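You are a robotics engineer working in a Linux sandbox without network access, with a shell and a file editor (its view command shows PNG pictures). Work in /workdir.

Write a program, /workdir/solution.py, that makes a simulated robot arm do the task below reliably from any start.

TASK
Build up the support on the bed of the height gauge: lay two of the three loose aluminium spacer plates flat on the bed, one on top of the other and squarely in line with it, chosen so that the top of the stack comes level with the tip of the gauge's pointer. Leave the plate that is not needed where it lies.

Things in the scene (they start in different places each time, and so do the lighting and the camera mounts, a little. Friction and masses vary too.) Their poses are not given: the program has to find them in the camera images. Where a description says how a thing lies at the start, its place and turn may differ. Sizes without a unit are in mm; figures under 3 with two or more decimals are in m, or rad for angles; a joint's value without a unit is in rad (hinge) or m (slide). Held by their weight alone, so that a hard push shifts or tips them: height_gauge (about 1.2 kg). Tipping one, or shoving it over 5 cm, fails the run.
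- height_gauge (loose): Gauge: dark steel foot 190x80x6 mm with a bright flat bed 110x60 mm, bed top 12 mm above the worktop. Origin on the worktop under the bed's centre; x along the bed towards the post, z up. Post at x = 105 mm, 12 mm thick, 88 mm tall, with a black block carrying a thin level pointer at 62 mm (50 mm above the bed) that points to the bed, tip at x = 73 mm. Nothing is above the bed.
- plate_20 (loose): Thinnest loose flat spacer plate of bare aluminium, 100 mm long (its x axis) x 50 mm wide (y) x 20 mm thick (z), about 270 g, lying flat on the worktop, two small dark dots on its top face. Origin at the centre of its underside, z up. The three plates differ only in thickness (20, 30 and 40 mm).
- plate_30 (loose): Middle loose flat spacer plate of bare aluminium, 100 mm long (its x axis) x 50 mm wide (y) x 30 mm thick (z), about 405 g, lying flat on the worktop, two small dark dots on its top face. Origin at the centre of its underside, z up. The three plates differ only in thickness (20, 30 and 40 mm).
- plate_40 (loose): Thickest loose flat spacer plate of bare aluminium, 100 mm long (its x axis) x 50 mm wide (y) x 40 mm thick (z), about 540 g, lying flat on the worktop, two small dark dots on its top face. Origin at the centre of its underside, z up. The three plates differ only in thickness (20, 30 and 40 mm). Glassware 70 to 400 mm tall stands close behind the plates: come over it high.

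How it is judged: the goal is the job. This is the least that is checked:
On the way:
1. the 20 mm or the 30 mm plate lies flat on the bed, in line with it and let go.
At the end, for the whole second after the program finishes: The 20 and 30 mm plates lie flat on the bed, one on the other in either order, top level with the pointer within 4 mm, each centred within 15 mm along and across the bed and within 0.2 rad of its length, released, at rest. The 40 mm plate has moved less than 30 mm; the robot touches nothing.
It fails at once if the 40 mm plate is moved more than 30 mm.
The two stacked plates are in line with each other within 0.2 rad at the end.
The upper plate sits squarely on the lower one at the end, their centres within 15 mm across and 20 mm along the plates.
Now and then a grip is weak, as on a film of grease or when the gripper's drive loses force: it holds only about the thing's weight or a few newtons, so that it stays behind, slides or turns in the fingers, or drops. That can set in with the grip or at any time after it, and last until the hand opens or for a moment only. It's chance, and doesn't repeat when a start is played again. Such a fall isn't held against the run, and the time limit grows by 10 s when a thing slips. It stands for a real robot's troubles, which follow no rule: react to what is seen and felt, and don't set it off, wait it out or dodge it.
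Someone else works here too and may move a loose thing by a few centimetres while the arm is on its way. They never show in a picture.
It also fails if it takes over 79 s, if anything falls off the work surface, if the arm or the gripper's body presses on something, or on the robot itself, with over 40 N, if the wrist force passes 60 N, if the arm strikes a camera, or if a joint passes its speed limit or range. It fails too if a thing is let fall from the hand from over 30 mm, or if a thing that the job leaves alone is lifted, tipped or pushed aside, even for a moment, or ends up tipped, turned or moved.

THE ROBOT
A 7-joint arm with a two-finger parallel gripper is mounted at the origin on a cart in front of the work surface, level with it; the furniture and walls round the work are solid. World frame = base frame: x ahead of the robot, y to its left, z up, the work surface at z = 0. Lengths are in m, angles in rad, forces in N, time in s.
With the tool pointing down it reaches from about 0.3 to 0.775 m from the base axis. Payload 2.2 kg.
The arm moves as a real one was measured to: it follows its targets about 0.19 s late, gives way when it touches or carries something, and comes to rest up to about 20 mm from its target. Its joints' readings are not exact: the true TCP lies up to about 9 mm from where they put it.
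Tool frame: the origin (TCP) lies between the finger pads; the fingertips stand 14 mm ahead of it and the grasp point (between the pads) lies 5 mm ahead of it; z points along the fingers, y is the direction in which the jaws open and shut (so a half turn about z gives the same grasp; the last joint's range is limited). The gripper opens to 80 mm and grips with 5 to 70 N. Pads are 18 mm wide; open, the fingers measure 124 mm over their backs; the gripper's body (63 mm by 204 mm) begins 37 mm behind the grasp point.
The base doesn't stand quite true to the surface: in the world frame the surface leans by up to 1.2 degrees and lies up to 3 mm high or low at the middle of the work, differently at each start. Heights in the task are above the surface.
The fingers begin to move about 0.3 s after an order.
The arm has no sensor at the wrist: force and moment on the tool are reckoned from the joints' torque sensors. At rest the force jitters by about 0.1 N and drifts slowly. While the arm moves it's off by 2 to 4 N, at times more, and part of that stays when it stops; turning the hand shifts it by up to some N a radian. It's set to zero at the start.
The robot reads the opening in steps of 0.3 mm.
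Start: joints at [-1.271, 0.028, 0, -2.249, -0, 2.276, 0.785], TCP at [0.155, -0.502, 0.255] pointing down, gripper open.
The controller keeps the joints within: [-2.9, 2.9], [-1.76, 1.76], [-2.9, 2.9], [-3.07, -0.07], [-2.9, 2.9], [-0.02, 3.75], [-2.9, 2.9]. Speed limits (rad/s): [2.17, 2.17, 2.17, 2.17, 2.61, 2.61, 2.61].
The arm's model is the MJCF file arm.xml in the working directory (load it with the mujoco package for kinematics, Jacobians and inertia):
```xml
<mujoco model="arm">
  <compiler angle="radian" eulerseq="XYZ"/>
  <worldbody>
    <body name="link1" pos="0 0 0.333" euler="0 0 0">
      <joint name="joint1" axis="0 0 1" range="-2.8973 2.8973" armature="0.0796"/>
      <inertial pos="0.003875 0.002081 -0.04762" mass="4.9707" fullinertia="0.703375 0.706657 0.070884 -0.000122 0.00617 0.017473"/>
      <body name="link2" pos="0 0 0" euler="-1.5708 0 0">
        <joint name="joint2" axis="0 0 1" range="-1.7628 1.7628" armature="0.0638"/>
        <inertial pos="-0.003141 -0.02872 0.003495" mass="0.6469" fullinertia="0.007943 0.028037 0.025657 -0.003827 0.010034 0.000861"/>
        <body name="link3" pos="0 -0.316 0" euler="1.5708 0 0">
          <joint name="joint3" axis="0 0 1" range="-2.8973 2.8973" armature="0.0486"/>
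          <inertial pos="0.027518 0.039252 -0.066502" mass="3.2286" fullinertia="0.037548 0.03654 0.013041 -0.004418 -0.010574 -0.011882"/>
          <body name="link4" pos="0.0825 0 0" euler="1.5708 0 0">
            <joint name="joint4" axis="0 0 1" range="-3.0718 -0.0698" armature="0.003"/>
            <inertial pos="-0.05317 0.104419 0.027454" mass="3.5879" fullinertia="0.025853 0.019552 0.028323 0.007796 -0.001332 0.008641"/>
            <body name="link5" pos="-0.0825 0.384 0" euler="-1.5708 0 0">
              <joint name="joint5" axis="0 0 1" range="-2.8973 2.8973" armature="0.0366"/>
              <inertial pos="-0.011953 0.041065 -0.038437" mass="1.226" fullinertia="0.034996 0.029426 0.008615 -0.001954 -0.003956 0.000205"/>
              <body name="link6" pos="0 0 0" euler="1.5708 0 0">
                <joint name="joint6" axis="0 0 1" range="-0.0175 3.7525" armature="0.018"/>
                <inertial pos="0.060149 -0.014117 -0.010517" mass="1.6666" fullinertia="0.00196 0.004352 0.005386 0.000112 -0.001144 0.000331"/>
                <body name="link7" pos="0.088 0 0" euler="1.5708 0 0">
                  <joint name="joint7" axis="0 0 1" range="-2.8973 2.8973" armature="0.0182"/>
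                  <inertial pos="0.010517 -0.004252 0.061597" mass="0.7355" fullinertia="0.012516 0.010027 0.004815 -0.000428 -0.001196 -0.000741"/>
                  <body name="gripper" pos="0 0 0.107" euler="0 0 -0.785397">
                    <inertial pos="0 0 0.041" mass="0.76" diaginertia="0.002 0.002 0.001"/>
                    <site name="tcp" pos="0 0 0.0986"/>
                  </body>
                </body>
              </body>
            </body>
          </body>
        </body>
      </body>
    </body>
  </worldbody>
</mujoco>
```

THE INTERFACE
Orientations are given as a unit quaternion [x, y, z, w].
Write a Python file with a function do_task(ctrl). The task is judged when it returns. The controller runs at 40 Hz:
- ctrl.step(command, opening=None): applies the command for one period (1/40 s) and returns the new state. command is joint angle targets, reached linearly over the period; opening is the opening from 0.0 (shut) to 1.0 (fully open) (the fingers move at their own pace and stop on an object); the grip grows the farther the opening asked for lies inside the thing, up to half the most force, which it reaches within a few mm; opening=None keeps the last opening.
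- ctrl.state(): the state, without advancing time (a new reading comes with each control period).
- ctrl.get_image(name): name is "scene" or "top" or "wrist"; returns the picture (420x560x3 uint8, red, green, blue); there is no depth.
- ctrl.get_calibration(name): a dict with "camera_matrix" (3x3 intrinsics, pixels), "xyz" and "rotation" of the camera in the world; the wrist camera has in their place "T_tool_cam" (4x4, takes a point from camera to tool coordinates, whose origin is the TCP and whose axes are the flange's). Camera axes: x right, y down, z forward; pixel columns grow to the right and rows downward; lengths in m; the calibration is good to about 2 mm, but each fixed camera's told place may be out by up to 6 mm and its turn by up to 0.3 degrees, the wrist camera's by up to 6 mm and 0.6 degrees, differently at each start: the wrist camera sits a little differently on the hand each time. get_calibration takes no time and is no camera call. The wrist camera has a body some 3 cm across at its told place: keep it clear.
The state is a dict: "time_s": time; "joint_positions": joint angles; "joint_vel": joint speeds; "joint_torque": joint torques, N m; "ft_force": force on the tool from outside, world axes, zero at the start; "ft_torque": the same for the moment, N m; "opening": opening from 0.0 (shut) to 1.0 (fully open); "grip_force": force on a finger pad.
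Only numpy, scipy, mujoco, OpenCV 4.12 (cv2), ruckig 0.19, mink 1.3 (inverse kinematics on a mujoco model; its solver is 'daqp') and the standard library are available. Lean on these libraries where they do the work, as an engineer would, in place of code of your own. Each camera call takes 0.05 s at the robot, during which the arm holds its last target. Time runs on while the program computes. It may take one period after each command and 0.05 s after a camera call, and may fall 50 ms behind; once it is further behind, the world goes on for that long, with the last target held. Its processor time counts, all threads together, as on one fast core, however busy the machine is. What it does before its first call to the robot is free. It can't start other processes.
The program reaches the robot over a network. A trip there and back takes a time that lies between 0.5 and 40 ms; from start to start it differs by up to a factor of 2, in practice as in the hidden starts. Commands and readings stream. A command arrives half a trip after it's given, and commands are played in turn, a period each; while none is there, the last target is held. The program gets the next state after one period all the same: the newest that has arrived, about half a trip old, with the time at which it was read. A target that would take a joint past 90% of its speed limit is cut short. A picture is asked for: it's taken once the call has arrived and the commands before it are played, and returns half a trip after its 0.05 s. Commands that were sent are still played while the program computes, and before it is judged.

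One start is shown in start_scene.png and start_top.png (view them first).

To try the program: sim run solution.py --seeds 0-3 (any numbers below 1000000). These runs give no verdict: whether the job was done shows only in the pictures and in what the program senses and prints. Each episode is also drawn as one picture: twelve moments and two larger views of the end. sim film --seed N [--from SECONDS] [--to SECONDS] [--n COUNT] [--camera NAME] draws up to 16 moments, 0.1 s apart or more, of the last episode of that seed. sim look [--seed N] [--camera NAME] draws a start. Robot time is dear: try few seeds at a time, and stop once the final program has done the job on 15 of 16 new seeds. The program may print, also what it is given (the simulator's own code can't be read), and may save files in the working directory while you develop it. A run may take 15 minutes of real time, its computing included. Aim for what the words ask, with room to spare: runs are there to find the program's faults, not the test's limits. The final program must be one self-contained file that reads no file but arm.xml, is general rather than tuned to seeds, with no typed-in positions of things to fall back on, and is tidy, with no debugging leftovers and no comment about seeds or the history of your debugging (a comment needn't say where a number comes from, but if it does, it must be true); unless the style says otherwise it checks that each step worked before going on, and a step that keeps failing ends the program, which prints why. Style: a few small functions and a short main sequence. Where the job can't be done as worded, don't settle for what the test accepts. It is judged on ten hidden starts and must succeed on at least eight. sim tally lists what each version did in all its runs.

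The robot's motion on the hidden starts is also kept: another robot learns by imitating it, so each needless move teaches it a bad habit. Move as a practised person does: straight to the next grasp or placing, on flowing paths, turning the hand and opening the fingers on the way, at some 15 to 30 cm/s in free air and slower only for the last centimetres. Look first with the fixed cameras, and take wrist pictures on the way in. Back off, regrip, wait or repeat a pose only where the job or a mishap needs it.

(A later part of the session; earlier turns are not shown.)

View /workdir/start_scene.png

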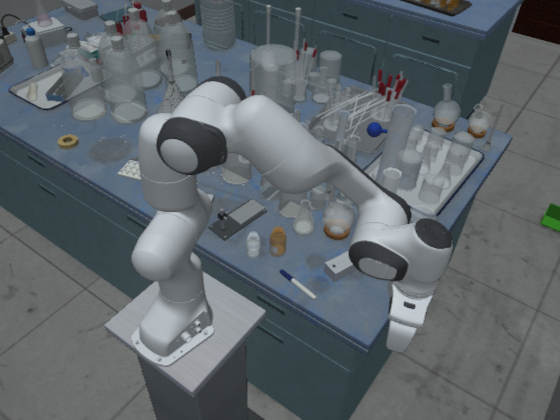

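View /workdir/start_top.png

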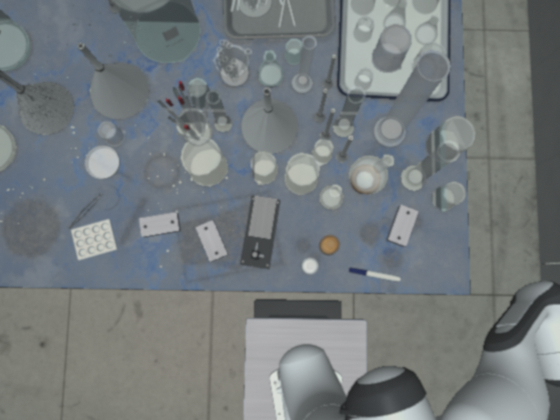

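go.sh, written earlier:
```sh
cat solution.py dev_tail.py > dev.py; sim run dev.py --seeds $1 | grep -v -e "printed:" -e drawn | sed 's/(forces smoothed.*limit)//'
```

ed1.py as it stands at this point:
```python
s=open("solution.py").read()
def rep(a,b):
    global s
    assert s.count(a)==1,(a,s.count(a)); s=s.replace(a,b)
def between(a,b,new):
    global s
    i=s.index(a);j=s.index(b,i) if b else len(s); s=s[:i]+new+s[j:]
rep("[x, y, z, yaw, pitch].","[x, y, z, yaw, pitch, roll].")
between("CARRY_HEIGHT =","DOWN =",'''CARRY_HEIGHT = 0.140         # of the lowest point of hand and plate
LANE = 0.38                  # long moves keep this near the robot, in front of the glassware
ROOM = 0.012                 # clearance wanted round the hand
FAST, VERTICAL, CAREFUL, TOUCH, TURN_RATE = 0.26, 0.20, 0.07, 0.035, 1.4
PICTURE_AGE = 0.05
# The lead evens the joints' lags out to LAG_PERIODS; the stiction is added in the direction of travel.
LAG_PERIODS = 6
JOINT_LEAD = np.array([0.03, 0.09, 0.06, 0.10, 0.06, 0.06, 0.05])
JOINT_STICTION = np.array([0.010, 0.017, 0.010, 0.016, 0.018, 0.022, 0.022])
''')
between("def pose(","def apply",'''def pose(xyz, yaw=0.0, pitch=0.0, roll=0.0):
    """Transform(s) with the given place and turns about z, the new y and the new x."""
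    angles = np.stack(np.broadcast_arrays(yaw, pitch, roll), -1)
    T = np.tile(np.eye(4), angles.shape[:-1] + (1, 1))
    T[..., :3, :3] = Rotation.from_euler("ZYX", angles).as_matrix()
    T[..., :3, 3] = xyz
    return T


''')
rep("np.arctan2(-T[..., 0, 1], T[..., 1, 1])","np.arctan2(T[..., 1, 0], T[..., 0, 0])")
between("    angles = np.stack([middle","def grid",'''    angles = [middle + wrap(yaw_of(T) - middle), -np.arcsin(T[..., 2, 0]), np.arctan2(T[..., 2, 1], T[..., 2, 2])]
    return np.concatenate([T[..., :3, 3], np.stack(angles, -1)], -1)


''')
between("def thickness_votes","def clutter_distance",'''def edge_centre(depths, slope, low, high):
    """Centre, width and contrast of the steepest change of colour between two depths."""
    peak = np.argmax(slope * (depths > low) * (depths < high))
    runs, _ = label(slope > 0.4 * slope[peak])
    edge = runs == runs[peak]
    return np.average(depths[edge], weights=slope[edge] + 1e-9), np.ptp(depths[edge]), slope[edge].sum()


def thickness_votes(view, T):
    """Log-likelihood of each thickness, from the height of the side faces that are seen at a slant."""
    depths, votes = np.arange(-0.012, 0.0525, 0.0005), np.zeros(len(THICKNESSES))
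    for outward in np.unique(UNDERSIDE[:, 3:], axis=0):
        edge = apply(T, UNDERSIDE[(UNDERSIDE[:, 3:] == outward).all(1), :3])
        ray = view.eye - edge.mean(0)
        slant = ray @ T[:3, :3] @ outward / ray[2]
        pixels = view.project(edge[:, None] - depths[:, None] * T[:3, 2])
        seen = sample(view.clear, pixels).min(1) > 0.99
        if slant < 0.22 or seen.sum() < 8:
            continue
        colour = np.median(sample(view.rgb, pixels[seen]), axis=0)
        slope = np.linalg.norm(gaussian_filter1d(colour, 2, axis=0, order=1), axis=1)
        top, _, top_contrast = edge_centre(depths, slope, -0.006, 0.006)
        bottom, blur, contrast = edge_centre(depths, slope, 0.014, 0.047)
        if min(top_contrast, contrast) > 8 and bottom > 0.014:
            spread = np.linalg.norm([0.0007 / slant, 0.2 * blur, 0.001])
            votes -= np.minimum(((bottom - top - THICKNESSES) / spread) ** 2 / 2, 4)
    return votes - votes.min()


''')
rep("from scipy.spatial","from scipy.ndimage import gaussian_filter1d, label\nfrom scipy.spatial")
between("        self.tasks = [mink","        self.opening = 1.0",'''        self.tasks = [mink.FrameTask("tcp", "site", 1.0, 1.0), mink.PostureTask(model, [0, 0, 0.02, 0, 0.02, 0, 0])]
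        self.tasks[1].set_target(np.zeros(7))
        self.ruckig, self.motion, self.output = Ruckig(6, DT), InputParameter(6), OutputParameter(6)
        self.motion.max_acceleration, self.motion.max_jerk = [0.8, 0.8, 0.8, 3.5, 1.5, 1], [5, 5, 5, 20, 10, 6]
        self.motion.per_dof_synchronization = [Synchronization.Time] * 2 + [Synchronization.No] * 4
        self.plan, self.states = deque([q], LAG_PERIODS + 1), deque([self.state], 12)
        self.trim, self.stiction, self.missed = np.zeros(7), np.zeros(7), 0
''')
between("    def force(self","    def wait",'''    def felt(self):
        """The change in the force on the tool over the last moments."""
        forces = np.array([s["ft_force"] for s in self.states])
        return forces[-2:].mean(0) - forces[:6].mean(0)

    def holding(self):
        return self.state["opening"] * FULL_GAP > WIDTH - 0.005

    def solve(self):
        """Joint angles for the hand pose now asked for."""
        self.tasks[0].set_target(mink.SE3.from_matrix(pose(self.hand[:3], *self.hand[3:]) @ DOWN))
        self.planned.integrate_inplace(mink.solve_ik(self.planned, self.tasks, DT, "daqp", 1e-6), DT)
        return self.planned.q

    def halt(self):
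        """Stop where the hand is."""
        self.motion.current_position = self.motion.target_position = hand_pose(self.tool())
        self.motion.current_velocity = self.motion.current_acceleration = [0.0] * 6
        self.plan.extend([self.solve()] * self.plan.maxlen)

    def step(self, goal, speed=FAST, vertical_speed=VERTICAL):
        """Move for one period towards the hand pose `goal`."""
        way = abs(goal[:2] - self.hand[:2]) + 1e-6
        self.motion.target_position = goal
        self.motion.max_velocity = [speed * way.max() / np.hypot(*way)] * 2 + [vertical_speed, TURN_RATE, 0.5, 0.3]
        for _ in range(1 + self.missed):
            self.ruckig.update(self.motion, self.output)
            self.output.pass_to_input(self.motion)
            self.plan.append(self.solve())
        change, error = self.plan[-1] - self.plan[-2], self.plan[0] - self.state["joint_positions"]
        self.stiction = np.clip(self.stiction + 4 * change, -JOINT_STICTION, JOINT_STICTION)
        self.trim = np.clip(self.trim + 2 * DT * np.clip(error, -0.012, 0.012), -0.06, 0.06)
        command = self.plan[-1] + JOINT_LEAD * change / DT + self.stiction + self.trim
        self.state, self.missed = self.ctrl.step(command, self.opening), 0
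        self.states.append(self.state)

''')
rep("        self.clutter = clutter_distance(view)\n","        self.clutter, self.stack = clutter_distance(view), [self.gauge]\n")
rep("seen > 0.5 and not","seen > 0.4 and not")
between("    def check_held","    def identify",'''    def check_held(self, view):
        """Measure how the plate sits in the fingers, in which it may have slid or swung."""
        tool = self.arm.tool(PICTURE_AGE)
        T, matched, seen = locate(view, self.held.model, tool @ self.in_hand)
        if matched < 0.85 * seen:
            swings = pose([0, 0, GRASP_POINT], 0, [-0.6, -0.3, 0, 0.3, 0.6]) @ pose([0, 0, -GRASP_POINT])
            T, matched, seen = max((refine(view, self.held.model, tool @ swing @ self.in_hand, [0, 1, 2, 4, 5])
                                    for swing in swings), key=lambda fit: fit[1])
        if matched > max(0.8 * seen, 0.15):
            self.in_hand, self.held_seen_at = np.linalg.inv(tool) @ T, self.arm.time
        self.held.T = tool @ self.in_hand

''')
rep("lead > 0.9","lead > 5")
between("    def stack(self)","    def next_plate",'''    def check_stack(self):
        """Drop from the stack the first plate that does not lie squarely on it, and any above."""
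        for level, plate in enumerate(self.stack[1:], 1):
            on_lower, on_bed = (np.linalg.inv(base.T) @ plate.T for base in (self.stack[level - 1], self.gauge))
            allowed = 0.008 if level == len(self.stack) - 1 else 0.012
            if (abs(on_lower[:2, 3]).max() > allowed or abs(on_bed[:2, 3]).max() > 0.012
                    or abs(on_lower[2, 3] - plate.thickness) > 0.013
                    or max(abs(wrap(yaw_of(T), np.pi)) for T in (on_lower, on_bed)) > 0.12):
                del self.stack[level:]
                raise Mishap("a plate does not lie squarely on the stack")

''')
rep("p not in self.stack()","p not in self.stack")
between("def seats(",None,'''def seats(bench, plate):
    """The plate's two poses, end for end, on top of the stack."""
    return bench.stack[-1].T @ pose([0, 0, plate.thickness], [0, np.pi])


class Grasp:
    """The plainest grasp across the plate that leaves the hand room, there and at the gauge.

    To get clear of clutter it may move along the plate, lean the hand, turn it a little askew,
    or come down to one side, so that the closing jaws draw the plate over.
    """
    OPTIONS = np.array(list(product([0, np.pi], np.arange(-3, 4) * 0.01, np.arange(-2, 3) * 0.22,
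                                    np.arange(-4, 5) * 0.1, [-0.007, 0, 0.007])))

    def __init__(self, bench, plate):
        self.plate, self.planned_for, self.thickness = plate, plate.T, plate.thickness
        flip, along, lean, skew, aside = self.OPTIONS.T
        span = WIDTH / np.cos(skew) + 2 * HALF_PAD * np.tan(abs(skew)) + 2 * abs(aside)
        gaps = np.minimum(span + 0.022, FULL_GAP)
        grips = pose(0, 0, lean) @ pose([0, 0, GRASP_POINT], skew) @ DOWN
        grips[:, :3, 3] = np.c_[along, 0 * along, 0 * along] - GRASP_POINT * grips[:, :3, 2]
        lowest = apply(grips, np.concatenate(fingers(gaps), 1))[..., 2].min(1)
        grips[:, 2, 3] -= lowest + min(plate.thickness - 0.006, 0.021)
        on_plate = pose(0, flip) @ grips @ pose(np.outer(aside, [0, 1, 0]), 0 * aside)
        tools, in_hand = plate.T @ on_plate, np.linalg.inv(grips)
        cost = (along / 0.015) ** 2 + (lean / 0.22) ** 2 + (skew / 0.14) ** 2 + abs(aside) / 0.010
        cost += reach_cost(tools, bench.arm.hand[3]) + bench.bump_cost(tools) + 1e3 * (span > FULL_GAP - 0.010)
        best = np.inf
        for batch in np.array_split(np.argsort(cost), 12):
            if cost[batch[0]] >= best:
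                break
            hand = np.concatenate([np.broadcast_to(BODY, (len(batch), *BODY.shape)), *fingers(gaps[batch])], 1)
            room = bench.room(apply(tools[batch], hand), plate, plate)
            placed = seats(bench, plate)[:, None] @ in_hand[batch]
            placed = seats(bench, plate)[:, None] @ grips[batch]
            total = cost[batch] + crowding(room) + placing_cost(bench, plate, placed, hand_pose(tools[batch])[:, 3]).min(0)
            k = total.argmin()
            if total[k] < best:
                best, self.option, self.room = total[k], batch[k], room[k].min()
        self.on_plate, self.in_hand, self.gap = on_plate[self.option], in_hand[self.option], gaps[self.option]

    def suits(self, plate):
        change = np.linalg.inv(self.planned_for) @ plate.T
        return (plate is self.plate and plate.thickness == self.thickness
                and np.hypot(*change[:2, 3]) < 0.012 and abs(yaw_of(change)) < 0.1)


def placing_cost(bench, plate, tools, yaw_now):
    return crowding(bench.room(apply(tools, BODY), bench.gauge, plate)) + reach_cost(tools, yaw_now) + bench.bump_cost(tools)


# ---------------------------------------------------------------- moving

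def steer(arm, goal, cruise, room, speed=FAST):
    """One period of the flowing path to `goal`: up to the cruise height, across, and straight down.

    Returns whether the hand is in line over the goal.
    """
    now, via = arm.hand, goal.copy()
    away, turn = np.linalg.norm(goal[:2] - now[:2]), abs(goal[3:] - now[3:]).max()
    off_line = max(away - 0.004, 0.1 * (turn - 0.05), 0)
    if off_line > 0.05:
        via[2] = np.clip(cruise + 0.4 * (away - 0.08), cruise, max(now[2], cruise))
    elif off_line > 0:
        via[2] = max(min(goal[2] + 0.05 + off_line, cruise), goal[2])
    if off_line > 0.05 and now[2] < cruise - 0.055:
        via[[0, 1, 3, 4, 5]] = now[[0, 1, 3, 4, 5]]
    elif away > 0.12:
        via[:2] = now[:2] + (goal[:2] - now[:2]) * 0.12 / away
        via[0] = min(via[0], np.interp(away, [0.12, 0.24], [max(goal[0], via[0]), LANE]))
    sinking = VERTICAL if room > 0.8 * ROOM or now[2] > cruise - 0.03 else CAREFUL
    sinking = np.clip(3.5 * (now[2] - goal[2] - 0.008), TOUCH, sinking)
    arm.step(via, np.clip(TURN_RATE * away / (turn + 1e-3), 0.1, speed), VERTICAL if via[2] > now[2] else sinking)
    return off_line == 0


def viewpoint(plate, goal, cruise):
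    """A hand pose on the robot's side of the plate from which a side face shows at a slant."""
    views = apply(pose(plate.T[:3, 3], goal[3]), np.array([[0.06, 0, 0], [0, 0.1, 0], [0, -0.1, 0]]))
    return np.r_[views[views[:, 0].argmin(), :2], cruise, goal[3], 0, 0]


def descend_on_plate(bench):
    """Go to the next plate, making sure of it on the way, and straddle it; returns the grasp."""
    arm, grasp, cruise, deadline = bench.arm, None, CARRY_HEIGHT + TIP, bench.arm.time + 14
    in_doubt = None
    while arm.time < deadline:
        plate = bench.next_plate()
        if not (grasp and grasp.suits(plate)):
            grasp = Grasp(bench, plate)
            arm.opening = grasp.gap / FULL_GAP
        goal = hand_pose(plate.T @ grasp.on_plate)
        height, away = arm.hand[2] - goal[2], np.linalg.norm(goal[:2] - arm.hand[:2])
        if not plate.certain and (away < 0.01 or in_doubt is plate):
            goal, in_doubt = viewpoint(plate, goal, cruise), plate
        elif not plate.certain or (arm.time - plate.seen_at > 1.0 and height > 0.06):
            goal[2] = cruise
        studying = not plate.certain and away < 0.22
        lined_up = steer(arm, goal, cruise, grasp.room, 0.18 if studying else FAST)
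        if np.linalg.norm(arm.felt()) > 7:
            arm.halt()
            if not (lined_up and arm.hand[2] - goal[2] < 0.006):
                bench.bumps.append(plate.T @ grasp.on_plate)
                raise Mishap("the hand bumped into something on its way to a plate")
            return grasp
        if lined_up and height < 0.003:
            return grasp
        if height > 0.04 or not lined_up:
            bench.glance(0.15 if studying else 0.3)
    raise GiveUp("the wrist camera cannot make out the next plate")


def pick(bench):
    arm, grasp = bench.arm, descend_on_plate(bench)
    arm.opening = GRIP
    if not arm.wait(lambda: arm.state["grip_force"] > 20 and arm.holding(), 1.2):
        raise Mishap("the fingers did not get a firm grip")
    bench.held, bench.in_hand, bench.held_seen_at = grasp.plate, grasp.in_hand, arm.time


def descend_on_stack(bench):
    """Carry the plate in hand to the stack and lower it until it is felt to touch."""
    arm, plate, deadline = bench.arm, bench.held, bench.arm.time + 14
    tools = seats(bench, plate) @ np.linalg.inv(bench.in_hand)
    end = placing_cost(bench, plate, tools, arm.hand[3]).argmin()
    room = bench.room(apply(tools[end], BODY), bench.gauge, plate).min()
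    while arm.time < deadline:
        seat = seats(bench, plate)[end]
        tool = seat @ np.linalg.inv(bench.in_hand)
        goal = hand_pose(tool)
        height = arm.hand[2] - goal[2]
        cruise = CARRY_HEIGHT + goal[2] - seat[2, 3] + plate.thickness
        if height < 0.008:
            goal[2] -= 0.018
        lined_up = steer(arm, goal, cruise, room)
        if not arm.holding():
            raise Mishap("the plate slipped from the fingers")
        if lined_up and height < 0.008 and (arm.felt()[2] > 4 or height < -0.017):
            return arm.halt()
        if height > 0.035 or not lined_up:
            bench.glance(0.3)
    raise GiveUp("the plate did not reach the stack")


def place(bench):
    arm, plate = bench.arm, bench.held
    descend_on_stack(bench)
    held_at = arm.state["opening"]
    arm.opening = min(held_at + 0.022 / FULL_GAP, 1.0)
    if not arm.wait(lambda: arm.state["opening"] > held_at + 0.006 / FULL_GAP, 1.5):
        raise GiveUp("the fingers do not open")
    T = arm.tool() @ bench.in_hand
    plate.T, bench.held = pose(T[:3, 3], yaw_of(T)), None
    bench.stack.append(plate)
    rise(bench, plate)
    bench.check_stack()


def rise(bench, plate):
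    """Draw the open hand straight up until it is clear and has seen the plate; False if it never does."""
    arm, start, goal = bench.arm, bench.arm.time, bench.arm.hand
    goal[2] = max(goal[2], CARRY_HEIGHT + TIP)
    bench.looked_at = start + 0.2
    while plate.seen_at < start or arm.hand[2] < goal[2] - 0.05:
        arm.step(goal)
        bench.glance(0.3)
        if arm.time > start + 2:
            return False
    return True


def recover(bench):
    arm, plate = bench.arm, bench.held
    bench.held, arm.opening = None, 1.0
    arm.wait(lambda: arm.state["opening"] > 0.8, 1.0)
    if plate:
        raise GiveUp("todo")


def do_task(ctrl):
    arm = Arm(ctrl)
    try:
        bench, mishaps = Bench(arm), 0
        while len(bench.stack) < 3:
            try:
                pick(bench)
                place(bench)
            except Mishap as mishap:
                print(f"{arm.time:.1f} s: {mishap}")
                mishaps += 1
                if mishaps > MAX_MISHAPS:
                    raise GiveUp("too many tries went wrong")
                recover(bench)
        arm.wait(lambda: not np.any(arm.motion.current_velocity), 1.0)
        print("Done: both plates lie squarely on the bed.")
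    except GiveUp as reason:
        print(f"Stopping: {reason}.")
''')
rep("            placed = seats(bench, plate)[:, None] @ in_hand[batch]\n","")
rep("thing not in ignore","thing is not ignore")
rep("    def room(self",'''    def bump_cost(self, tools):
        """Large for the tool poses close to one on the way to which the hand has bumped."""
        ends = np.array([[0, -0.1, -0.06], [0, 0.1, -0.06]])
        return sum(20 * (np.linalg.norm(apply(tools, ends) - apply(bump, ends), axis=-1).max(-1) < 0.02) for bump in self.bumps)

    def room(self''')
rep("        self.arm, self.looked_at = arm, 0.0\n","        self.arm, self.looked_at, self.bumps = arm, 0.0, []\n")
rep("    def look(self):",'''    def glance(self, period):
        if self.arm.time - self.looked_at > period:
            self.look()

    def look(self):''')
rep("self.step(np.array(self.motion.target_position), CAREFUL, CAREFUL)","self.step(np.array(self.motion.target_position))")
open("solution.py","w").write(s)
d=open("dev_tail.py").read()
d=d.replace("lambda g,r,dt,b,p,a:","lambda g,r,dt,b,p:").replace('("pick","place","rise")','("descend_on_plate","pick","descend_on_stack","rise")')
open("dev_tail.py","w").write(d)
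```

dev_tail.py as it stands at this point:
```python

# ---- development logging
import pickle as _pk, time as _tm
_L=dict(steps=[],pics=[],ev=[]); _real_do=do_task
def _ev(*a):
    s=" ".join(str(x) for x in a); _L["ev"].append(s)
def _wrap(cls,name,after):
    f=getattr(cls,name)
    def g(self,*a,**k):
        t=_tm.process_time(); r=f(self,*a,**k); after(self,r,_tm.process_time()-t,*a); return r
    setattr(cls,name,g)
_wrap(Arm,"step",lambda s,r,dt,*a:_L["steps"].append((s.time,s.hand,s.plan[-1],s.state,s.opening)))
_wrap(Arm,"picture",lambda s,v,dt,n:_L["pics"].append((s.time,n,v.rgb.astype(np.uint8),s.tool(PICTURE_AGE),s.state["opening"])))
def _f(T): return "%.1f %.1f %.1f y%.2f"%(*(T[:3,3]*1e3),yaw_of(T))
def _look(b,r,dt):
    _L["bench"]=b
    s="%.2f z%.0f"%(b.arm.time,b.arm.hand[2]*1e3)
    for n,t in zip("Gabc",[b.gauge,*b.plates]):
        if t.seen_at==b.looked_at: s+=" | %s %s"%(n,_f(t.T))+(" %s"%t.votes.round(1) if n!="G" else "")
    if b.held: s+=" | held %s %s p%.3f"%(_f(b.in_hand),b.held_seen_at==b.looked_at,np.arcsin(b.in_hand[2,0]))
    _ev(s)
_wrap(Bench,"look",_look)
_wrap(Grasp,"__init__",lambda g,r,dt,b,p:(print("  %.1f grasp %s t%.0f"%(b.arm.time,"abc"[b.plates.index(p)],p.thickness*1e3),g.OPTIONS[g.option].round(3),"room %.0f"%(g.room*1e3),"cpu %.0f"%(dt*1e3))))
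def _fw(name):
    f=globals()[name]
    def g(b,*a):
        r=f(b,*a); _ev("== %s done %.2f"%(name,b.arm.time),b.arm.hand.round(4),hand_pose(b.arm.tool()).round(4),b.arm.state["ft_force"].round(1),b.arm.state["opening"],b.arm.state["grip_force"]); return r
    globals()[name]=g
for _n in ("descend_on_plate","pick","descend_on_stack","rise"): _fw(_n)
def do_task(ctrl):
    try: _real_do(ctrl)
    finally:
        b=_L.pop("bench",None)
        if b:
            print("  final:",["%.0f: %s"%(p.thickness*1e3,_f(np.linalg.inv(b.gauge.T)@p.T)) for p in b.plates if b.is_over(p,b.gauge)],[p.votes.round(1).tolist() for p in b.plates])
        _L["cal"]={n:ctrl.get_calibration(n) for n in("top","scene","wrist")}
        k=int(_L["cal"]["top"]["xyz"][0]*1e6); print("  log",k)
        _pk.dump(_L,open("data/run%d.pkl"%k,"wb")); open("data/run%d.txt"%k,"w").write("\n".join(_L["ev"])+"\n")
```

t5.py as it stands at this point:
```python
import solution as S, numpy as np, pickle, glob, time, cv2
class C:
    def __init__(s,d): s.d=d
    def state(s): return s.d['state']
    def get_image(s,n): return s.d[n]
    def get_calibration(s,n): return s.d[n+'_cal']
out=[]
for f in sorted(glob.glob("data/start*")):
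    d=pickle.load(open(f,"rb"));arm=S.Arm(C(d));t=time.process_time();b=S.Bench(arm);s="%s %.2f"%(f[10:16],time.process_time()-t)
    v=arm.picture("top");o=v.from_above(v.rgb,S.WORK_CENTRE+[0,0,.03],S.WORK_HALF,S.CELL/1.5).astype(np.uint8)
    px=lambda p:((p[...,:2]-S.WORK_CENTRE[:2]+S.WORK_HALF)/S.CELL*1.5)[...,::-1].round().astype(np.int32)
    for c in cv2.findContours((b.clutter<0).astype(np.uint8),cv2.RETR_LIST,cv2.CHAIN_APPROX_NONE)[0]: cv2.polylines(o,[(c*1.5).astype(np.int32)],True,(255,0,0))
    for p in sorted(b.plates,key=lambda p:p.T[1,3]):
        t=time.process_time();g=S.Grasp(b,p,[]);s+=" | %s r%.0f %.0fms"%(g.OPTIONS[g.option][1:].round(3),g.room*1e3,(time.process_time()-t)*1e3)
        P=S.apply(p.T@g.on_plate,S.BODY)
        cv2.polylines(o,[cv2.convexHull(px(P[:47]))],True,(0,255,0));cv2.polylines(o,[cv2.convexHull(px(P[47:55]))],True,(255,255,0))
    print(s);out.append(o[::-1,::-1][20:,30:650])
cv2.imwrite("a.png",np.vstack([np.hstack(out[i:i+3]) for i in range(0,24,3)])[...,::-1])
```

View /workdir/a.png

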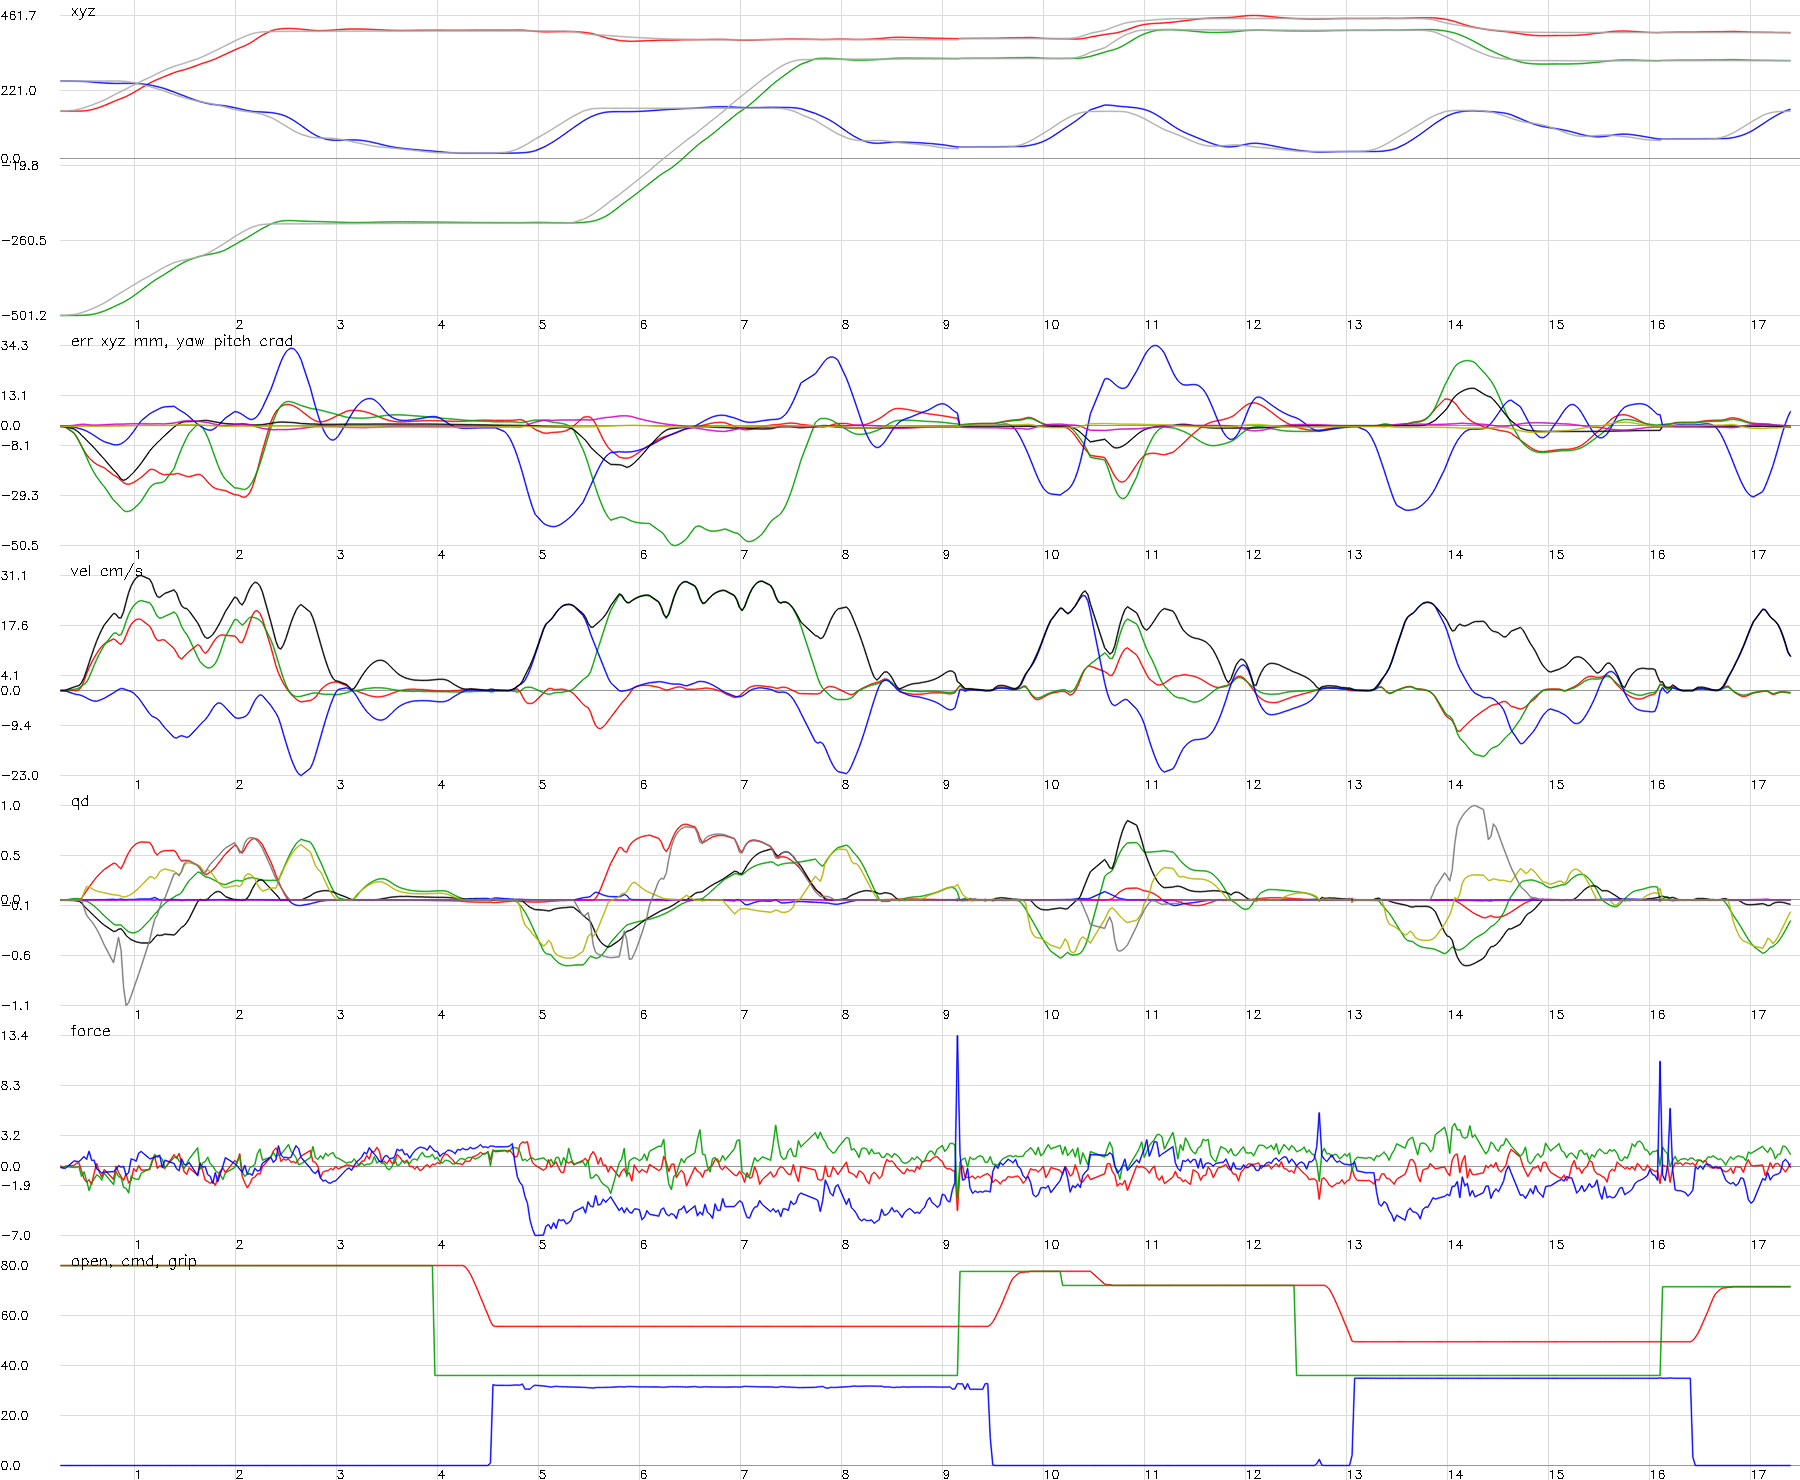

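```bash
cd /workdir; python - <<'E'
d=open("dev_tail.py").read()
d=d.replace("    try: _real_do(ctrl)","""    class P:
        def __getattr__(s,n): return getattr(ctrl,n)
        def step(s,c,o):
            r=ctrl.step(c,o); _L.setdefault("cmd",[]).append((c,r)); return r
    try: _real_do(P())""")
open("dev_tail.py","w").write(d)
E
sed -i 's/Grasp(b,p,\[\])/Grasp(b,p)/' t5.py; bash go.sh 12,15,9,19
```

```text
seed 12: stopped at 4.00 s: the program stopped with an error, or used up its computing time (4.0 s, 0.19 s of it while the program computed)
  peaks : {'wrist_N': 2.15, 'joint_speed': 0.79}
    Traceback (most recent call last):
      File "/workdir/dev.py", line 746, in do_task
        try: _real_do(P())
             ~~~~~~~~^^^^^
      File "/workdir/dev.py", line 700, in do_task
        pick(bench)
        ~~~~^^^^^^^
      File "/workdir/dev.py", line 738, in g
        r=f(b,*a); _ev("== %s done %.2f"%(name,b.arm.time),b.arm.hand.round(4),hand_pose(b.arm.tool()).round(4),b.arm.state["ft_force"].round(1),b.arm.state["opening"],b.arm.state["grip_force"]); return r
      File "/workdir/dev.py", line 630, in pick
        if not arm.wait(lambda: arm.state["grip_force"] > 20 and arm.holding(), 1.2):
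               ~~~~~~~~^^^^^^^^^^^^^^^^^^^^^^^^^^^^^^^^^^^^^^^^^^^^^^^^^^^^^^^^^^^^^
      File "/workdir/dev.py", line 357, in wait
        self.step(np.array(self.motion.target_position))
        ~~~~~~~~~^^^^^^^^^^^^^^^^^^^^^^^^^^^^^^^^^^^^^^^
      File "/workdir/dev.py", line 721, in g
        t=_tm.process_time(); r=f(self,*a,**k); after(self,r,_tm.process_time()-t,*a); return r
                                ~^^^^^^^^^^^^^
      File "/workdir/dev.py", line 343, in step
        self.ruckig.update(self.motion, self.output)
        ~~~~~~~~~~~~~~~~~~^^^^^^^^^^^^^^^^^^^^^^^^^^
    ruckig.RuckigError: 
    [ruckig] error in step 2 in dof: 0 for t sync: 0.000000 input: 
    inp.current_position = [0.3726485235837187, -0.26694126274327, 0.03513672814010166, 1.051176011413334, -0.2188829736074987, 0.02232098317300806]
    inp.current_velocity = [6.57439705214659e-14, 3.45747984541315e-19, 2.078409809027139e-19, 6.018531076210112e-36, 0, 0]
    inp.current_acceleration = [-2.007901875181876e-13, 8.673617379884035e-18, -8.673617379884035e-18, 0, 0, 0]
    inp.target_position = [0.372648523583718, -0.26694126274327, 0.03513672814010166, 1.051176011413334, -0.2188829736074987, 0.02232098317300807]
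    inp.target_velocity = [0, 0, 0, 0, 0, 0]
    inp.target_acceleration = [0, 0, 0, 0, 0, 0]
    inp.max_velocity = [0.1838477631799416, 0.1838477631799416, 0.2, 1.4, 0.5, 0.3]
    inp.max_acceleration = [0.8, 0.8, 0.8, 3.5, 1.5, 1]
    inp.max_jerk = [5, 5, 5, 20, 10, 6]
    inp.max_position = [inf, inf, inf, inf, inf, inf]
    inp.min_position = [-inf, -inf, -inf, -inf, -inf, -inf]
    
      0.1 grasp c t30 [ 0.   -0.02 -0.22 -0.1   0.  ] room 27 cpu 42
      0.4 grasp c t30 [ 0.   -0.02 -0.22 -0.1   0.  ] room 18 cpu 32
      final: [] [[0.0, 0.0, 0.0], [0.0, 0.0, 0.0], [0.0, 15.2, 0.0]]
      log 233165
seed 15: ran (19.68 s, 0.29 s of it while the program computed)
  peaks : {'wrist_N': 18.77, 'joint_speed': 0.78}
      0.1 grasp b t30 [ 0.   -0.02 -0.22  0.2   0.  ] room 9 cpu 40
      4.0 grasp c t30 [ 0.     0.     0.     0.    -0.007] room 8 cpu 32
      7.3 grasp c t20 [ 0.     0.     0.     0.    -0.007] room 8 cpu 40
      14.6 grasp a t30 [0. 0. 0. 0. 0.] room 10 cpu 24
    18.1 s: the hand bumped into something on its way to a plate
      18.1 grasp a t30 [3.142 0.    0.    0.    0.   ] room 14 cpu 43
    18.1 s: the hand bumped into something on its way to a plate
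      18.1 grasp a t30 [0.   0.01 0.22 0.   0.  ] room 15 cpu 43
    18.1 s: the hand bumped into something on its way to a plate
      18.1 grasp a t30 [ 0.   -0.01 -0.22  0.    0.  ] room 18 cpu 28
    18.1 s: the hand bumped into something on its way to a plate
      18.1 grasp a t30 [0.   0.   0.22 0.1  0.  ] room 18 cpu 27
    18.2 s: the hand bumped into something on its way to a plate
      18.2 grasp a t30 [ 0.    0.   -0.22  0.1   0.  ] room 16 cpu 40
    18.3 s: the hand bumped into something on its way to a plate
      18.3 grasp a t30 [ 0.    0.01  0.   -0.1   0.  ] room 19 cpu 38
    18.3 s: the hand bumped into something on its way to a plate
    Stopping: too many tries went wrong.
      final: ['20: -4.3 -6.1 19.5 y0.01'] [[16.7, 17.9, 0.0], [1.5, 2.7, 10.7], [5.9, 0.0, 0.0]]
      log 244920
seed 9: ran (27.66 s, 0.37 s of it while the program computed)
  peaks : {'wrist_N': 13.29, 'joint_speed': 0.81}; upsets: ['plate_20 was moved 22 mm at 13.8 s']
      0.1 grasp a t30 [ 0.   -0.01 -0.22 -0.1   0.  ] room 5 cpu 42
      2.4 grasp a t30 [ 0.    -0.01  -0.22  -0.1   -0.007] room 5 cpu 28
      12.6 grasp b t30 [0. 0. 0. 0. 0.] room 35 cpu 27
      13.9 grasp b t20 [0. 0. 0. 0. 0.] room 49 cpu 20
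    21.3 s: a plate does not lie squarely on the stack
      21.3 grasp b t20 [0.   0.01 0.   0.   0.  ] room 10 cpu 24
    Done: both plates lie squarely on the bed.
      final: ['30: -7.8 -2.1 27.0 y3.13', '20: -11.3 -1.9 49.9 y-0.01'] [[4.2, 12.2, 0.0], [7.2, 0.0, 0.0], [0.0, 0.1, 16.6]]
      log 259733
seed 19: ran (19.42 s, 0.23 s of it while the program computed)
  peaks : {'wrist_N': 12.78, 'joint_speed': 0.7}
      0.1 grasp c t30 [ 3.142  0.     0.    -0.2    0.007] room 10 cpu 44
      1.3 grasp c t30 [ 3.142  0.     0.    -0.1    0.007] room 8 cpu 40
      9.7 grasp b t30 [0. 0. 0. 0. 0.] room 13 cpu 44
      10.1 grasp b t20 [0.   0.01 0.   0.   0.  ] room 16 cpu 27
    Done: both plates lie squarely on the bed.
      final: ['20: -3.7 -9.3 58.7 y0.05', '30: -3.8 -8.3 30.2 y-3.12'] [[0.0, 0.0, 0.0], [10.0, 0.0, 0.0], [0.0, 10.6, 0.0]]
      log 235524
4 run
```

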